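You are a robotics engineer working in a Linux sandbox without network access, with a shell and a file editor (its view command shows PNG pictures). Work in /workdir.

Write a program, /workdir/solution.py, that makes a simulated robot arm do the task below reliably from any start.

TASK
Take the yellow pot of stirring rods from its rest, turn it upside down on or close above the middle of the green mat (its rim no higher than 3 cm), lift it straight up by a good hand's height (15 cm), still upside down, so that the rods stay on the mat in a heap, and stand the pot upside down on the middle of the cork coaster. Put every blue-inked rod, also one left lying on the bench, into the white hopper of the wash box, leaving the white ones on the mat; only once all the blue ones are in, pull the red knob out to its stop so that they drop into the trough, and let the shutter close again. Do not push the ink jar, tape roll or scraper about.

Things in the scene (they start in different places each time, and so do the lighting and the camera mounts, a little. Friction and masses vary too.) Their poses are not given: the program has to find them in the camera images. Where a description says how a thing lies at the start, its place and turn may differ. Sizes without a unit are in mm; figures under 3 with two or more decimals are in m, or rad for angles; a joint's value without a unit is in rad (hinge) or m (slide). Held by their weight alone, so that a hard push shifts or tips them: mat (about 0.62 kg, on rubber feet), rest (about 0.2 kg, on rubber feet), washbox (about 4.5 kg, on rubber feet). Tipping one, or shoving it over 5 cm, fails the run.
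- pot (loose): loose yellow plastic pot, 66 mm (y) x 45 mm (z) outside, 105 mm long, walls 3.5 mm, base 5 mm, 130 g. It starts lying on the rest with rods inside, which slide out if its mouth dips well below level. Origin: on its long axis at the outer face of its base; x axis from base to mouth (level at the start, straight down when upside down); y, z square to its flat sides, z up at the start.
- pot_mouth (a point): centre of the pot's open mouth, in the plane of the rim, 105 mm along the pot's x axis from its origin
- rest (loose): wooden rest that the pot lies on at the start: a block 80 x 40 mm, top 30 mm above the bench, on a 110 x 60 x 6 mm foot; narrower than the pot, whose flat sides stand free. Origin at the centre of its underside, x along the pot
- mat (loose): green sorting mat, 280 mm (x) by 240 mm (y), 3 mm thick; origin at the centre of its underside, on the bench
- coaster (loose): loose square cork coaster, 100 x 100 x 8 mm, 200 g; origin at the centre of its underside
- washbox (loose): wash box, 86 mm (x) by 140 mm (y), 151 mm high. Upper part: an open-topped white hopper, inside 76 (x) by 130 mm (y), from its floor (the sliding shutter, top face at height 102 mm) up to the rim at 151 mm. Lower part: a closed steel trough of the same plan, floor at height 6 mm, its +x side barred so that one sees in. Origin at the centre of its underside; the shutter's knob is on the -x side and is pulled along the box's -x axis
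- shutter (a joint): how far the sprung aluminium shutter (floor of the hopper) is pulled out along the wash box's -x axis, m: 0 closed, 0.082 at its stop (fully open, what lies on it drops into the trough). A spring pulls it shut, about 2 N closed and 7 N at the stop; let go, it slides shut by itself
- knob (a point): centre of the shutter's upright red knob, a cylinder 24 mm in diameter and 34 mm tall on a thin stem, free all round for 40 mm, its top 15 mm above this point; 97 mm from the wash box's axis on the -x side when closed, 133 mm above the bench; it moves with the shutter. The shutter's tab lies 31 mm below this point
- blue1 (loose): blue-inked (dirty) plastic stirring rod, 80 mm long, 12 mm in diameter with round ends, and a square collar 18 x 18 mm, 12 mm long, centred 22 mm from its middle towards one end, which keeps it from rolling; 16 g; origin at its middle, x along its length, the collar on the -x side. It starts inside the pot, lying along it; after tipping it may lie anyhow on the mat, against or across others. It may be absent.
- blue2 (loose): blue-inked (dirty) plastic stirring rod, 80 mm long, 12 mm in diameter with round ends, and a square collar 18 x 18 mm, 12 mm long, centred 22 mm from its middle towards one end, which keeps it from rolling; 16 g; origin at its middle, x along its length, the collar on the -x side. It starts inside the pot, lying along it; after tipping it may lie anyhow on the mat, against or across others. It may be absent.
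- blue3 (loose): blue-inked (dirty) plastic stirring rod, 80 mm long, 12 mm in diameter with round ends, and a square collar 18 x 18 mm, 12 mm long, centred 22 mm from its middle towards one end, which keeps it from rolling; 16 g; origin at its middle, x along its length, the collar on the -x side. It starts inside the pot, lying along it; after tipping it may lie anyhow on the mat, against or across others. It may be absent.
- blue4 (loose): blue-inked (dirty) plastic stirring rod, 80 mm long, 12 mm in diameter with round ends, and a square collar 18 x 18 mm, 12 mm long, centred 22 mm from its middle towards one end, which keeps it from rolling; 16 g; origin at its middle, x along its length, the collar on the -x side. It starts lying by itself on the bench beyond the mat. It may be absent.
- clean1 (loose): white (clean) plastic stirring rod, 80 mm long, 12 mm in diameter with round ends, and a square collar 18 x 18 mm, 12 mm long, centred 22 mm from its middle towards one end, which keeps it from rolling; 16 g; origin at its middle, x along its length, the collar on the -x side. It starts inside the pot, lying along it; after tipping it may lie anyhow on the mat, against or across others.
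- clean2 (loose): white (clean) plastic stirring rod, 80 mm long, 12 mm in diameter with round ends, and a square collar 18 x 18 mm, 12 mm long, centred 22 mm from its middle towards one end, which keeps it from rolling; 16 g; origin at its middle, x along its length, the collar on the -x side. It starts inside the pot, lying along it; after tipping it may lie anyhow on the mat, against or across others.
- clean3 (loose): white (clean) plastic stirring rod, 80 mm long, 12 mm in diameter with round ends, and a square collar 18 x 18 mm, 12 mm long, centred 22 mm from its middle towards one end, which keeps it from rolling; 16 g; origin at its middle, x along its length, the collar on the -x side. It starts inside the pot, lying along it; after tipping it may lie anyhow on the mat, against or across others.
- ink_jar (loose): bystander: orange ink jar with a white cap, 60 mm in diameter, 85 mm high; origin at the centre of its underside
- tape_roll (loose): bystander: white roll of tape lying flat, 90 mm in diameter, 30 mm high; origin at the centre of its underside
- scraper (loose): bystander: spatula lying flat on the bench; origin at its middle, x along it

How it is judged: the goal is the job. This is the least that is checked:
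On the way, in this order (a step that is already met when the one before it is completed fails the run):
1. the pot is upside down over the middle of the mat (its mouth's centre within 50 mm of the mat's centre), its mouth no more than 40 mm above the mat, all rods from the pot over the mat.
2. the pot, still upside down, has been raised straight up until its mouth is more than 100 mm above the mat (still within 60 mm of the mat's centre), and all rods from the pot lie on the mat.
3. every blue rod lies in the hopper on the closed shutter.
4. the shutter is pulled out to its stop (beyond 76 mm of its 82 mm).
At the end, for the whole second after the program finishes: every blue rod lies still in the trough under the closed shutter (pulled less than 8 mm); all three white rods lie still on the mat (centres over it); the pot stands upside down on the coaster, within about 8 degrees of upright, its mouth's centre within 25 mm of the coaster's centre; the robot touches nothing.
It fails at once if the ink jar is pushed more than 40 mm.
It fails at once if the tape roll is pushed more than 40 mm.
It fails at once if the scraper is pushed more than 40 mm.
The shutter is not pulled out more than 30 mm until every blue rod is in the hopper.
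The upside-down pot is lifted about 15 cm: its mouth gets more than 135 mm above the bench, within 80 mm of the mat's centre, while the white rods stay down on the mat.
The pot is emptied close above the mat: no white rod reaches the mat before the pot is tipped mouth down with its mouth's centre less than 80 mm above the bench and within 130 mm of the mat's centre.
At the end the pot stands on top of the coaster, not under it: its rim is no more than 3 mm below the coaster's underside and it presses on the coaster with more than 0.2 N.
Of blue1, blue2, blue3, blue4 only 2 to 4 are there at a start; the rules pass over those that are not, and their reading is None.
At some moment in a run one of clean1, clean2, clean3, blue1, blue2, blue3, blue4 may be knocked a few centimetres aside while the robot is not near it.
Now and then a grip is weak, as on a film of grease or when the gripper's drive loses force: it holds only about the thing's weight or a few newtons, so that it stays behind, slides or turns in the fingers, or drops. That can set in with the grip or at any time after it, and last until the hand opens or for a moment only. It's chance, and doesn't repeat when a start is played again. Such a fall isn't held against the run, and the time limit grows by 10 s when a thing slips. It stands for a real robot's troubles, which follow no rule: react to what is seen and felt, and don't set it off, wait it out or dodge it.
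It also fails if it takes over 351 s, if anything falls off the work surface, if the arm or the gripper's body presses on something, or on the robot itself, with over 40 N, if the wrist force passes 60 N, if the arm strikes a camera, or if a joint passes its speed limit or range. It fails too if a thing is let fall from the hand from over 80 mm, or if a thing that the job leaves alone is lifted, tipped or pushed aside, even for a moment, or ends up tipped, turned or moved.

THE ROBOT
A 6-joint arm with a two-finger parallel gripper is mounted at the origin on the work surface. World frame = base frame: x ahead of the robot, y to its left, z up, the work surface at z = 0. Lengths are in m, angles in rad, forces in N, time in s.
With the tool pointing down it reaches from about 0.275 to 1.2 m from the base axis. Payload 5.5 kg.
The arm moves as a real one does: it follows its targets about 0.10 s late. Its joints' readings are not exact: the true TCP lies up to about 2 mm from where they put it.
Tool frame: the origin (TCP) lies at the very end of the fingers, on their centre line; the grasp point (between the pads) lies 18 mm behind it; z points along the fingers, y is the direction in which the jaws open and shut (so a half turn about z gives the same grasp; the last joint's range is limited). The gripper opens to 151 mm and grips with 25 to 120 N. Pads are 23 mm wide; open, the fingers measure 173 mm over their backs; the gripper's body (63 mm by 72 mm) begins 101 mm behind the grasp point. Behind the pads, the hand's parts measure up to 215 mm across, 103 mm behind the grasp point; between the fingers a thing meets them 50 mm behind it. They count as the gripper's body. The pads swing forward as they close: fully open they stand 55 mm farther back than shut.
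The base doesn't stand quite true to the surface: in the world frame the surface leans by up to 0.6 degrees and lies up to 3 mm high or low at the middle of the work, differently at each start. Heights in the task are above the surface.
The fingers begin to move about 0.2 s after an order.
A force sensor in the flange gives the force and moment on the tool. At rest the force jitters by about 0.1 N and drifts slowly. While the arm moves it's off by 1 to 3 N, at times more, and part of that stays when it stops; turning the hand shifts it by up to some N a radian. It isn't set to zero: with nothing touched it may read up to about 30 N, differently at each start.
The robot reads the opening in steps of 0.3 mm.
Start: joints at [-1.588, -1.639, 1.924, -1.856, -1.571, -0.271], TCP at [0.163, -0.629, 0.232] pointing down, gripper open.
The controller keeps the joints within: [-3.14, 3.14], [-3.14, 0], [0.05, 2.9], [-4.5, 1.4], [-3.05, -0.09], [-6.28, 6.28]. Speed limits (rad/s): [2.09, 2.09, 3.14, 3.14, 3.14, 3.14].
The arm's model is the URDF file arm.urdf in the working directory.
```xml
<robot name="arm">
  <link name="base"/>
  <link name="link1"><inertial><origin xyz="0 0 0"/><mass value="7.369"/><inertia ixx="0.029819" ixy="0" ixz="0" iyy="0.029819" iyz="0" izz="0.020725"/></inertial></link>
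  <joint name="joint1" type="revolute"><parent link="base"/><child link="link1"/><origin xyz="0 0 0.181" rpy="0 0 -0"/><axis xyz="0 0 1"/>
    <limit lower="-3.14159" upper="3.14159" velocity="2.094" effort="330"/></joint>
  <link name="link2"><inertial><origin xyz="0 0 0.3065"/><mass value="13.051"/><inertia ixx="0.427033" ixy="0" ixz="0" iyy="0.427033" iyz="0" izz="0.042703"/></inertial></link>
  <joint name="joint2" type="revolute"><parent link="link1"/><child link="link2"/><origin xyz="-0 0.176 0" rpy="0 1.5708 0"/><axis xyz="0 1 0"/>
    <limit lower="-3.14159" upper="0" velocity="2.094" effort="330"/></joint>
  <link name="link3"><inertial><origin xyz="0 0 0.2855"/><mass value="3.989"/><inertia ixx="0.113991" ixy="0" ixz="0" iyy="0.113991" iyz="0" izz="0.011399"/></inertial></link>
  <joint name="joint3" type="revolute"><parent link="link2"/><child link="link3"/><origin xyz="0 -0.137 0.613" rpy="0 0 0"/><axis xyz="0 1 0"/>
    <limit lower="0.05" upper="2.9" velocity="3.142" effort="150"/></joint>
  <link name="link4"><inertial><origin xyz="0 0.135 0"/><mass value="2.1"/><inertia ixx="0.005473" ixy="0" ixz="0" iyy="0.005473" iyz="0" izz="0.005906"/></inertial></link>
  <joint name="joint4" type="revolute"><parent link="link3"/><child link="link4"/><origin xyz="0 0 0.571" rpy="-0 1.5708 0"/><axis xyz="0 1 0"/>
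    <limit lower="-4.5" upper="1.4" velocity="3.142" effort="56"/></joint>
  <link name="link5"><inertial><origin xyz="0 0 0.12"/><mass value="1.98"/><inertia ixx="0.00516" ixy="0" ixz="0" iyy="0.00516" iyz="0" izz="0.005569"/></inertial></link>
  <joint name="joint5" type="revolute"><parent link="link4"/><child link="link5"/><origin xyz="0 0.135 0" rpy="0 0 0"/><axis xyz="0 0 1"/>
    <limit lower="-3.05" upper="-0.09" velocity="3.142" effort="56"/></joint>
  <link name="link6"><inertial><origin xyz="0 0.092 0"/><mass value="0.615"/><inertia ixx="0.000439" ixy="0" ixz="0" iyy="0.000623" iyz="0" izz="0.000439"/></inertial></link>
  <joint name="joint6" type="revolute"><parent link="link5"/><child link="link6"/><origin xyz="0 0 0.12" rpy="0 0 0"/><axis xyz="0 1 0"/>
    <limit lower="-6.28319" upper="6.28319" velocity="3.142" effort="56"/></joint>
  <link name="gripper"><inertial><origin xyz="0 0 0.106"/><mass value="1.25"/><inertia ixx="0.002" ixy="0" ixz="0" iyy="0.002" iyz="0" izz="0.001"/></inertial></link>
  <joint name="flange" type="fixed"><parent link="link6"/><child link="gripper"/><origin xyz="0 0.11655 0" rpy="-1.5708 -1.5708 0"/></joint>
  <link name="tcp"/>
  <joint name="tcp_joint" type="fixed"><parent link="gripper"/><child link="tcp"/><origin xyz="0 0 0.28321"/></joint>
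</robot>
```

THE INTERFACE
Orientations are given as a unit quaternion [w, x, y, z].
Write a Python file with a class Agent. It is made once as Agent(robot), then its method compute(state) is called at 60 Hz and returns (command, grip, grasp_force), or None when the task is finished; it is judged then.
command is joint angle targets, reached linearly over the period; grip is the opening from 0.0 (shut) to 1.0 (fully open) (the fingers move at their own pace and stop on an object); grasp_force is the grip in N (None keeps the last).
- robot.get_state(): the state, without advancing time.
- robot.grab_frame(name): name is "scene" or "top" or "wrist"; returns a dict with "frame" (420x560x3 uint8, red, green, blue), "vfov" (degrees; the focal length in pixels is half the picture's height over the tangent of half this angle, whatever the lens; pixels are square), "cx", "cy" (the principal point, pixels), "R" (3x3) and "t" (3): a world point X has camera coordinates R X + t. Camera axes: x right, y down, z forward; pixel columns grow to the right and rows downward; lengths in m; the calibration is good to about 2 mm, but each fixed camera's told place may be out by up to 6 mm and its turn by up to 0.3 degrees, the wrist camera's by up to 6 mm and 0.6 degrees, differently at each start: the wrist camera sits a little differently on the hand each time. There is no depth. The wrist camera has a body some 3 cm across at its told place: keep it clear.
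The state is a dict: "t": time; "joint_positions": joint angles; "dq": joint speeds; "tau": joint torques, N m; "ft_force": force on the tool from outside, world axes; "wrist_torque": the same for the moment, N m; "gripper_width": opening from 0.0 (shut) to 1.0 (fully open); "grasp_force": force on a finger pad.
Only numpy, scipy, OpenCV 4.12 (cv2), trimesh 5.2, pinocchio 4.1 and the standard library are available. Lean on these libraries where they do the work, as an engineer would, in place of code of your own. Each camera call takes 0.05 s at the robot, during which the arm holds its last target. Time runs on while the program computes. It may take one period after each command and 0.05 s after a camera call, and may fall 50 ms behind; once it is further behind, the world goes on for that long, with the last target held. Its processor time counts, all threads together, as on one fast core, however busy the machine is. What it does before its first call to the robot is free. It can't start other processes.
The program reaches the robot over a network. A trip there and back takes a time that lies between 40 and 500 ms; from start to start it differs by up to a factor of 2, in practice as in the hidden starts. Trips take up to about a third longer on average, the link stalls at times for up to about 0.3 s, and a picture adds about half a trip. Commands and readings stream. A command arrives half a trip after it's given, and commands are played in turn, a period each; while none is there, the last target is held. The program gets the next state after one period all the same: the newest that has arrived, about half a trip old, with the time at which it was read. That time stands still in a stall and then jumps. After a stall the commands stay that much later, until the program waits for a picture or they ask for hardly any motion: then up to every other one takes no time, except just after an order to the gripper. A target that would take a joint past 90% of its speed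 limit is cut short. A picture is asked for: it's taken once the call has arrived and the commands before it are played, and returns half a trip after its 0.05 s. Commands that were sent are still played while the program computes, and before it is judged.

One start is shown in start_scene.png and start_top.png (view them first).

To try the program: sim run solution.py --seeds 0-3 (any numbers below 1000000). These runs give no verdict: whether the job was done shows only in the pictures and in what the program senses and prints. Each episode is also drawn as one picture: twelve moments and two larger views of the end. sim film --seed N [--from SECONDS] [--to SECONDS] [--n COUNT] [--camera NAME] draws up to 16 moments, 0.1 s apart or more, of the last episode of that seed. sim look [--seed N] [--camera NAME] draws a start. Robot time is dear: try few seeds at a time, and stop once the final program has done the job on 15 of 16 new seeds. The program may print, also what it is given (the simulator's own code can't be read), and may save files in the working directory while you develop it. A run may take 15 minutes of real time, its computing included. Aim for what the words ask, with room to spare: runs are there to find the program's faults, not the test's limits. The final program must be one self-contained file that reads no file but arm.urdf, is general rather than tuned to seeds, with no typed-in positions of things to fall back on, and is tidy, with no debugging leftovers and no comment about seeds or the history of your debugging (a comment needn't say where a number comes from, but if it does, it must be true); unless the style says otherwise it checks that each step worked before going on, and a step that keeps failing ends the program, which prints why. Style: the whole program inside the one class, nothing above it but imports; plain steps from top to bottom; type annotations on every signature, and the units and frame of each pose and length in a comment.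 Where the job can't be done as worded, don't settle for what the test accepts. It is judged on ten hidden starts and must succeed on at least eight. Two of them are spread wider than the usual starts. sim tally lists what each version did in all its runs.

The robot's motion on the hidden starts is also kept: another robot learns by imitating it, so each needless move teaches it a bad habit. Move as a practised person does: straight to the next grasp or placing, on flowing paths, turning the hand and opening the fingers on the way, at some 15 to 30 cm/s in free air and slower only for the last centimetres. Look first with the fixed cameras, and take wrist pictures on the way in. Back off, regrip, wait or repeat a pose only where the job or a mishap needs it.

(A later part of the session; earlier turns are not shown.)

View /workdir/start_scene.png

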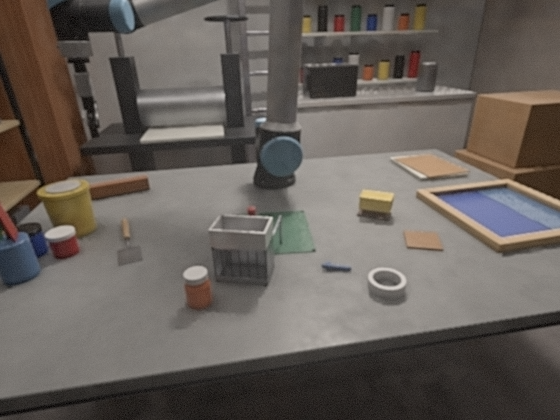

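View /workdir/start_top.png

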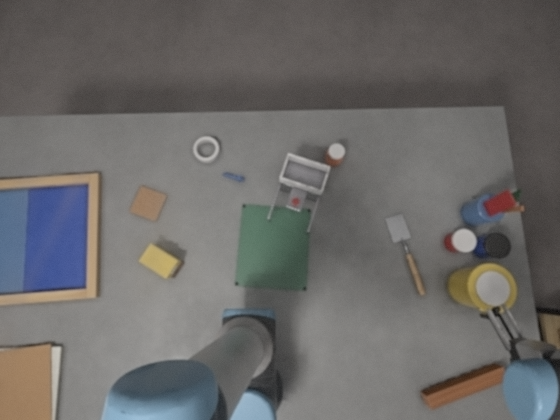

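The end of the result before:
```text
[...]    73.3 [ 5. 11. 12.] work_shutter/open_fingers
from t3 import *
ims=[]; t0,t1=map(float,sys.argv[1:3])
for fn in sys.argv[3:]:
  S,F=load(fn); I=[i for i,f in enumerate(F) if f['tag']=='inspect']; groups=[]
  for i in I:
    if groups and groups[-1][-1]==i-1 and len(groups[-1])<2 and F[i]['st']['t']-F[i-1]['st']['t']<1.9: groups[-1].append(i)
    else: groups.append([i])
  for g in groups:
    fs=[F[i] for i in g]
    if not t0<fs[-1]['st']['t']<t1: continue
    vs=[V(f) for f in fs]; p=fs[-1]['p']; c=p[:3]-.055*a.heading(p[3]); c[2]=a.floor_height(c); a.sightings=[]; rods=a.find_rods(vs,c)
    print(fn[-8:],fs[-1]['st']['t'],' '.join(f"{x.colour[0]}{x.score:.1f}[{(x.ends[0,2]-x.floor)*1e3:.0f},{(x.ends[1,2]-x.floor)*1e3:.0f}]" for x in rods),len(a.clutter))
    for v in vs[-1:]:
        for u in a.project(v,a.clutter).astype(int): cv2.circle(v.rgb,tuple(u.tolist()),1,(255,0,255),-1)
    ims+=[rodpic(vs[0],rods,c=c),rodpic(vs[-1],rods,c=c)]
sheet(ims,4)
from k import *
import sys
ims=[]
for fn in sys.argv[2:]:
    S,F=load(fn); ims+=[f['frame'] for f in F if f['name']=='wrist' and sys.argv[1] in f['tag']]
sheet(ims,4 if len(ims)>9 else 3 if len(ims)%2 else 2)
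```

```bash
cd /workdir && python3 dev/t4.py 0 70 data/r_1799221097_ca97.pkl; python3 dev/fl.py data/r_1799221097_ca97.pkl 31.5 33.6 6
```

View /workdir/m.png

```text
ca97.pkl 30.1333 b1.2[29,9] b1.2[26,15] b0.9[31,27] b0.9[29,10] w1.2[10,7] 31
ca97.pkl 35.9083 b1.4[10,6] b1.1[26,34] b1.0[28,9] b0.5[19,23] w1.2[8,6] w0.9[31,6] 8
ca97.pkl 41.1917 b1.4[9,6] b1.2[27,17] b1.2[25,38] b0.9[22,19] w1.1[35,6] w1.0[9,6] 6
ca97.pkl 49.5833 b1.3[20,6] b1.2[24,18] b0.8[23,38] 193
ca97.pkl 58.3417 b1.5[27,7] b1.1[13,6] w1.7[10,6] w1.7[10,6] w1.0[9,6] 0
ca97.pkl 67.175 b1.2[15,8] w1.7[9,6] w1.6[9,6] w1.6[12,6] 94
31.58 [676.8  -7.8  47.2] [102.   0.] | [665.9  -1.8  58.7] -0.0 [-2.3 36.4  9.6] 23.9 0.0 ['move', 'command']
31.68 [676.8  -7.8  40. ] [102.   0.] | [674.3  -6.4  54.3] -0.0 [-2.7 35.4 11.1] 23.9 0.0 ['move', 'command']
31.78 [676.8  -7.8  34. ] [102.   0.] | [676.7  -7.8  46.9] -0.0 [-2.8 36.2  9.5] 23.9 0.0 ['move', 'command']
31.88 [676.8  -7.8  28. ] [102.   0.] | [676.8  -7.8  39.7] 0.0 [-4.4 35.7 10.3] 23.9 0.0 ['move', 'command']
31.98 [676.8  -7.8  22. ] [102.   0.] | [676.8  -7.8  33.6] 0.0 [-3.5 35.9 10.2] 23.9 0.0 ['move', 'command']
32.08 [676.8  -7.8  16.4] [102.   0.] | [676.8  -7.8  27.6] 0.0 [-3.6 35.9  9.8] 23.9 0.0 ['move', 'command']
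32.18 [676.8  -7.8  13.5] [102.   0.] | [676.8  -7.8  21.7] -0.0 [-3.1 36.3 10.7] 23.9 0.0 ['move', 'command']
32.28 [676.8  -7.8  13.2] [102.   0.] | [676.7  -7.8  16.3] 0.0 [-3.4 36.4 10.2] 23.9 0.0 ['move', 'command']
32.38 [676.8  -7.8  11.7] [102.   0.] | [676.6  -7.8  13.7] 0.0 [-3.2 36.3  9.7] 23.9 0.0 ['creep', 'command']
32.48 [676.8  -7.8  10.3] [102.   0.] | [676.8  -7.8  12.8] 0.0 [-3.1 36.3 10.4] 23.9 0.0 ['creep', 'command']
32.58 [676.8  -7.8   8.9] [102.   0.] | [676.8  -7.8  11.5] 0.0 [-3.2 36.4 11. ] 23.9 0.0 ['creep', 'command']
32.68 [676.8  -7.8   8.2] [102.   0.] | [676.9  -7.8  10.2] -0.0 [-3.9 36.8 15.3] 23.9 2.5 ['pick_up', 'take_hold']
32.78 [676.8  -7.8   8.2] [102.   0.] | [677.7  -7.9   9.6] -0.0 [-5.2 38.1 27.1] 23.9 8.2 ['pick_up', 'take_hold']
32.88 [676.8  -7.8   8.2] [102.   0.] | [678.2  -8.    9.5] -0.0 [-4.5 38.9 28.3] 23.9 8.7 ['pick_up', 'take_hold']
32.98 [676.8  -7.8   8.2] [102.   0.] | [678.7  -8.    9.8] -0.0 [ 0.7 38.9 31.1] 17.8 10.4 ['pick_up', 'take_hold']
33.08 [676.8  -7.8   8.2] [102.   0.] | [679.6  -8.4  10.5] -0.0 [-6.7 37.7 51.5] 2.3 25.6 ['pick_up', 'take_hold']
33.18 [676.8  -7.8   8.2] [102.   0.] | [680.   -8.5  11. ] -0.0 [-2.5 38.5 41.2] 0.5 17.5 ['pick_up', 'take_hold']
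33.28 [676.8  -7.8   8.2] [102.   0.] | [680.   -8.5  11. ] -0.0 [-2.4 38.6 41. ] 0.5 17.5 ['put_blue_rods_in_hopper', 'open_fingers']
33.38 [676.8  -7.8   8.2] [102.   0.] | [680.   -8.5  11. ] -0.0 [-2.2 38.2 41.1] 0.5 17.5 ['put_blue_rods_in_hopper', 'open_fingers']
33.48 [676.8  -7.8   8.2] [102.   0.] | [680.   -8.5  11. ] -0.0 [-2.5 38.4 41. ] 0.5 17.5 ['put_blue_rods_in_hopper', 'open_fingers']
33.58 [676.8  -7.8   8.2] [102.   0.] | [679.5  -8.4  10.5] -0.0 [-0.6 38.5 34.1] 14.8 12.6 ['move', 'command']
```

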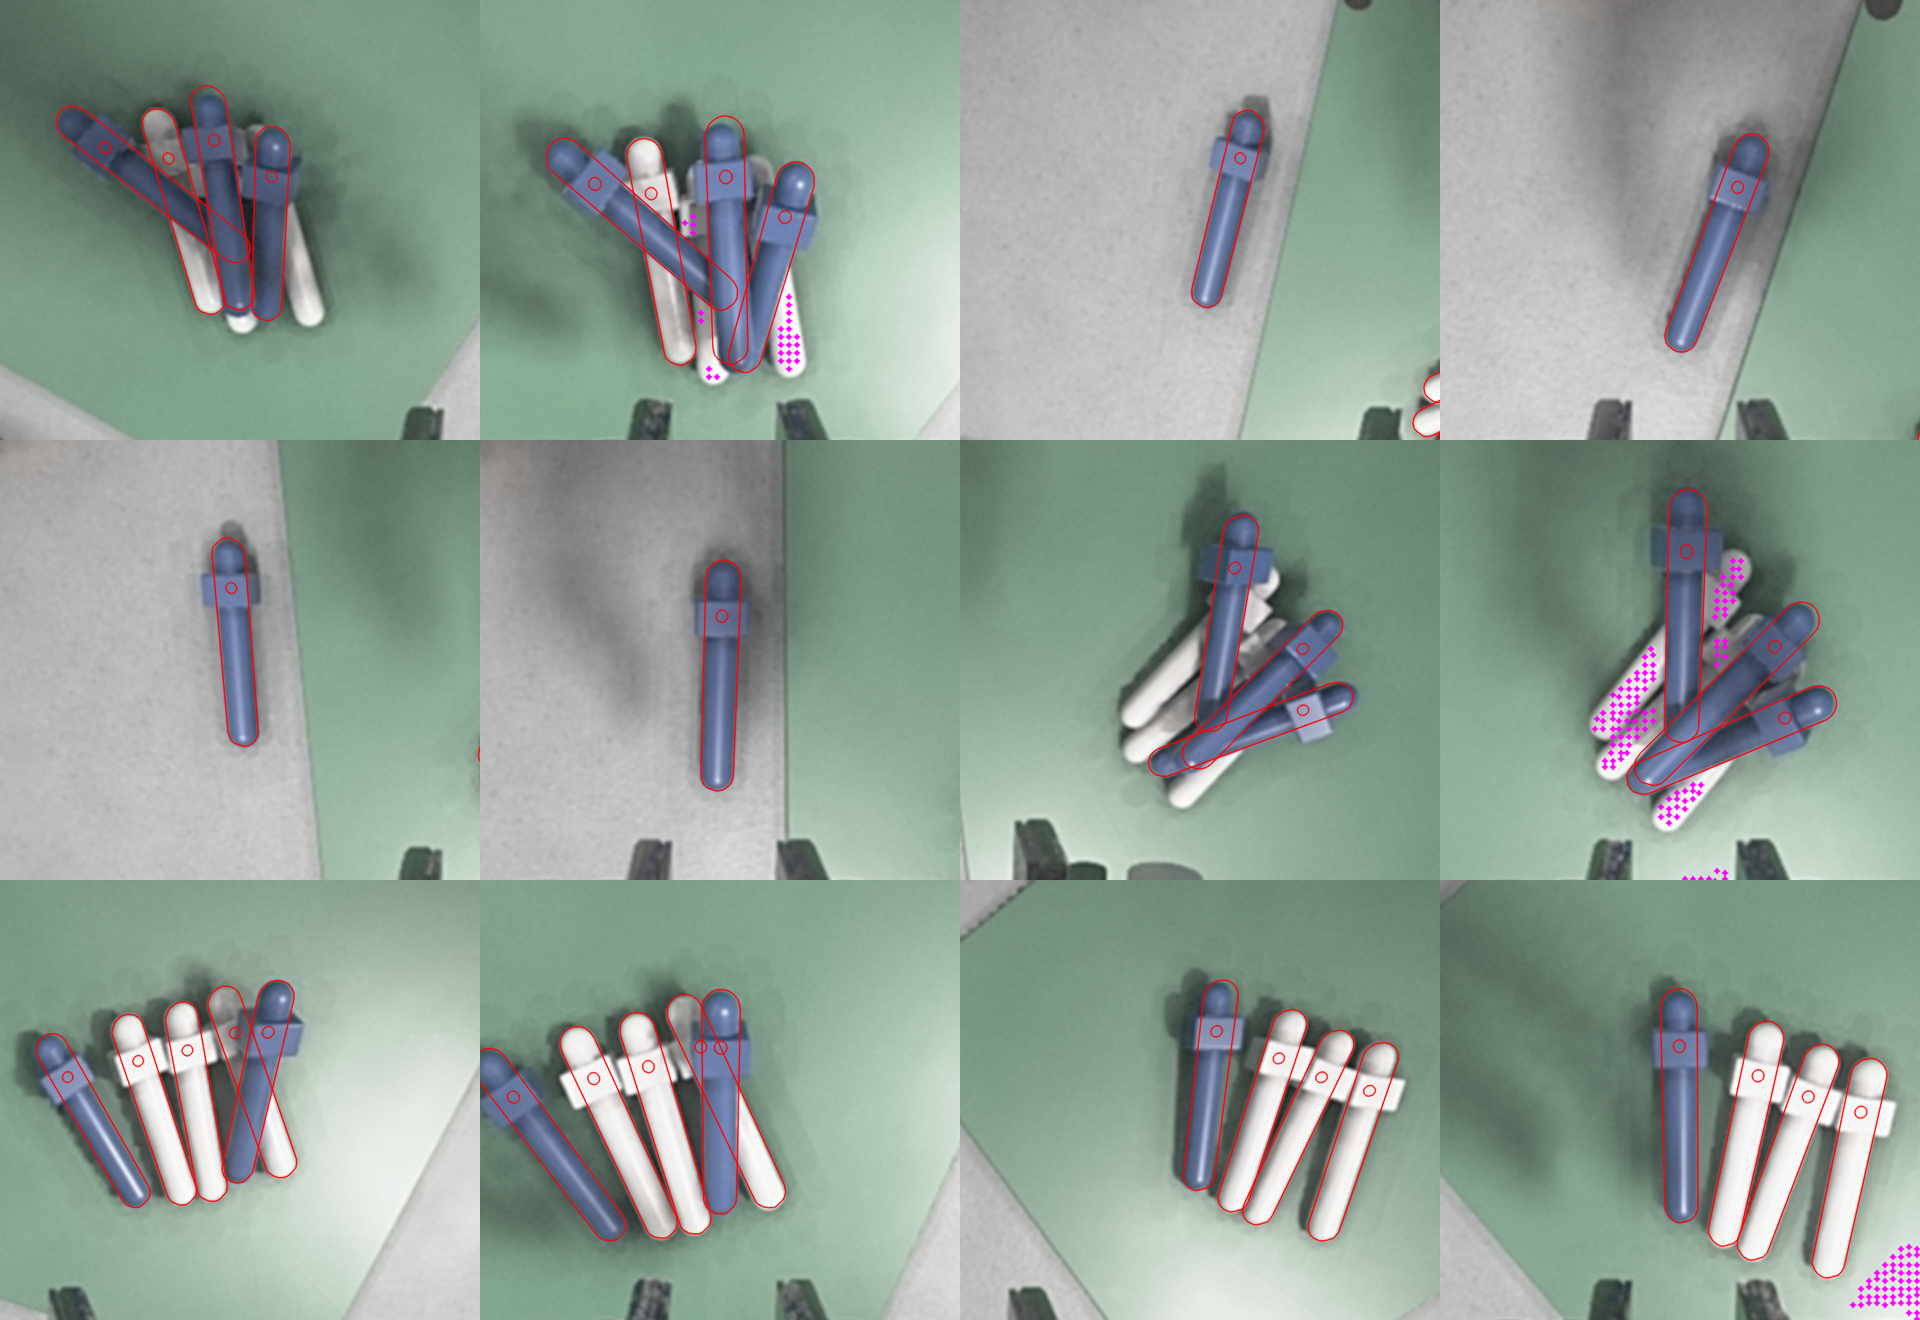

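```bash
cd /workdir && cat > dev/t5.py <<'E'
from t3 import *
ims=[]
for fn in sorted(glob.glob('data/r_*')):
    S,F=load(fn); ctx=None
    for f in F:
        if f['name'] in('top','scene'):
            if f['tag']=='survey': f['ctx']=[g for g in F if g['tag']=='take_pot'][0]['ctx']
            v=V(f); v.joints=f['q']; P=a.blue_patches(v); print(fn[-8:],f['name'],f['st']['t'],[p.place.round(3) for p in P])
            if f['name']=='scene' or f['tag']!='survey':
                im=f['frame'].copy(); m=np.zeros_like(v.hidden); a.paint(v,m,a.arm_caps(v.joints),.125); im[m>0]//=2; im[a.tint(v,a.BLUE)>.14]=(255,0,255); ims.append(im)
sheet(ims,3,'m2.png')
E
python3 dev/t5.py; python3 dev/t4.py 35 47 data/r_1799221098_29cd.pkl data/r_1799221097_93e5.pkl
```

View /workdir/m.png

View /workdir/m2.png

```text
93e5.pkl top 0.0 [array([ 0.678, -0.005, -0.001])]
93e5.pkl scene 0.0 [array([ 0.675, -0.006, -0.001])]
93e5.pkl scene 51.875 []
93e5.pkl top 51.875 []
ca97.pkl top 0.0 [array([ 0.683, -0.016,  0.   ])]
ca97.pkl scene 0.0 [array([ 0.687, -0.018,  0.   ])]
ca97.pkl scene 72.525 []
ca97.pkl top 72.525 []
29cd.pkl top 0.0 [array([ 0.692, -0.146, -0.   ])]
29cd.pkl scene 0.0 [array([ 0.704, -0.128, -0.001])]
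29cd.pkl scene 67.8583 []
29cd.pkl top 67.8583 []
29cd.pkl 36.075 b0.7[11,7] b1.1[9,6] 6
29cd.pkl 44.3667 b1.4[9,6] b0.6[9,23] w0.8[3,6] w0.9[36,6] 6
93e5.pkl 39.65 b1.2[9,6] w0.9[9,32] 88
93e5.pkl 46.8917 b1.2[9,8] 43
```

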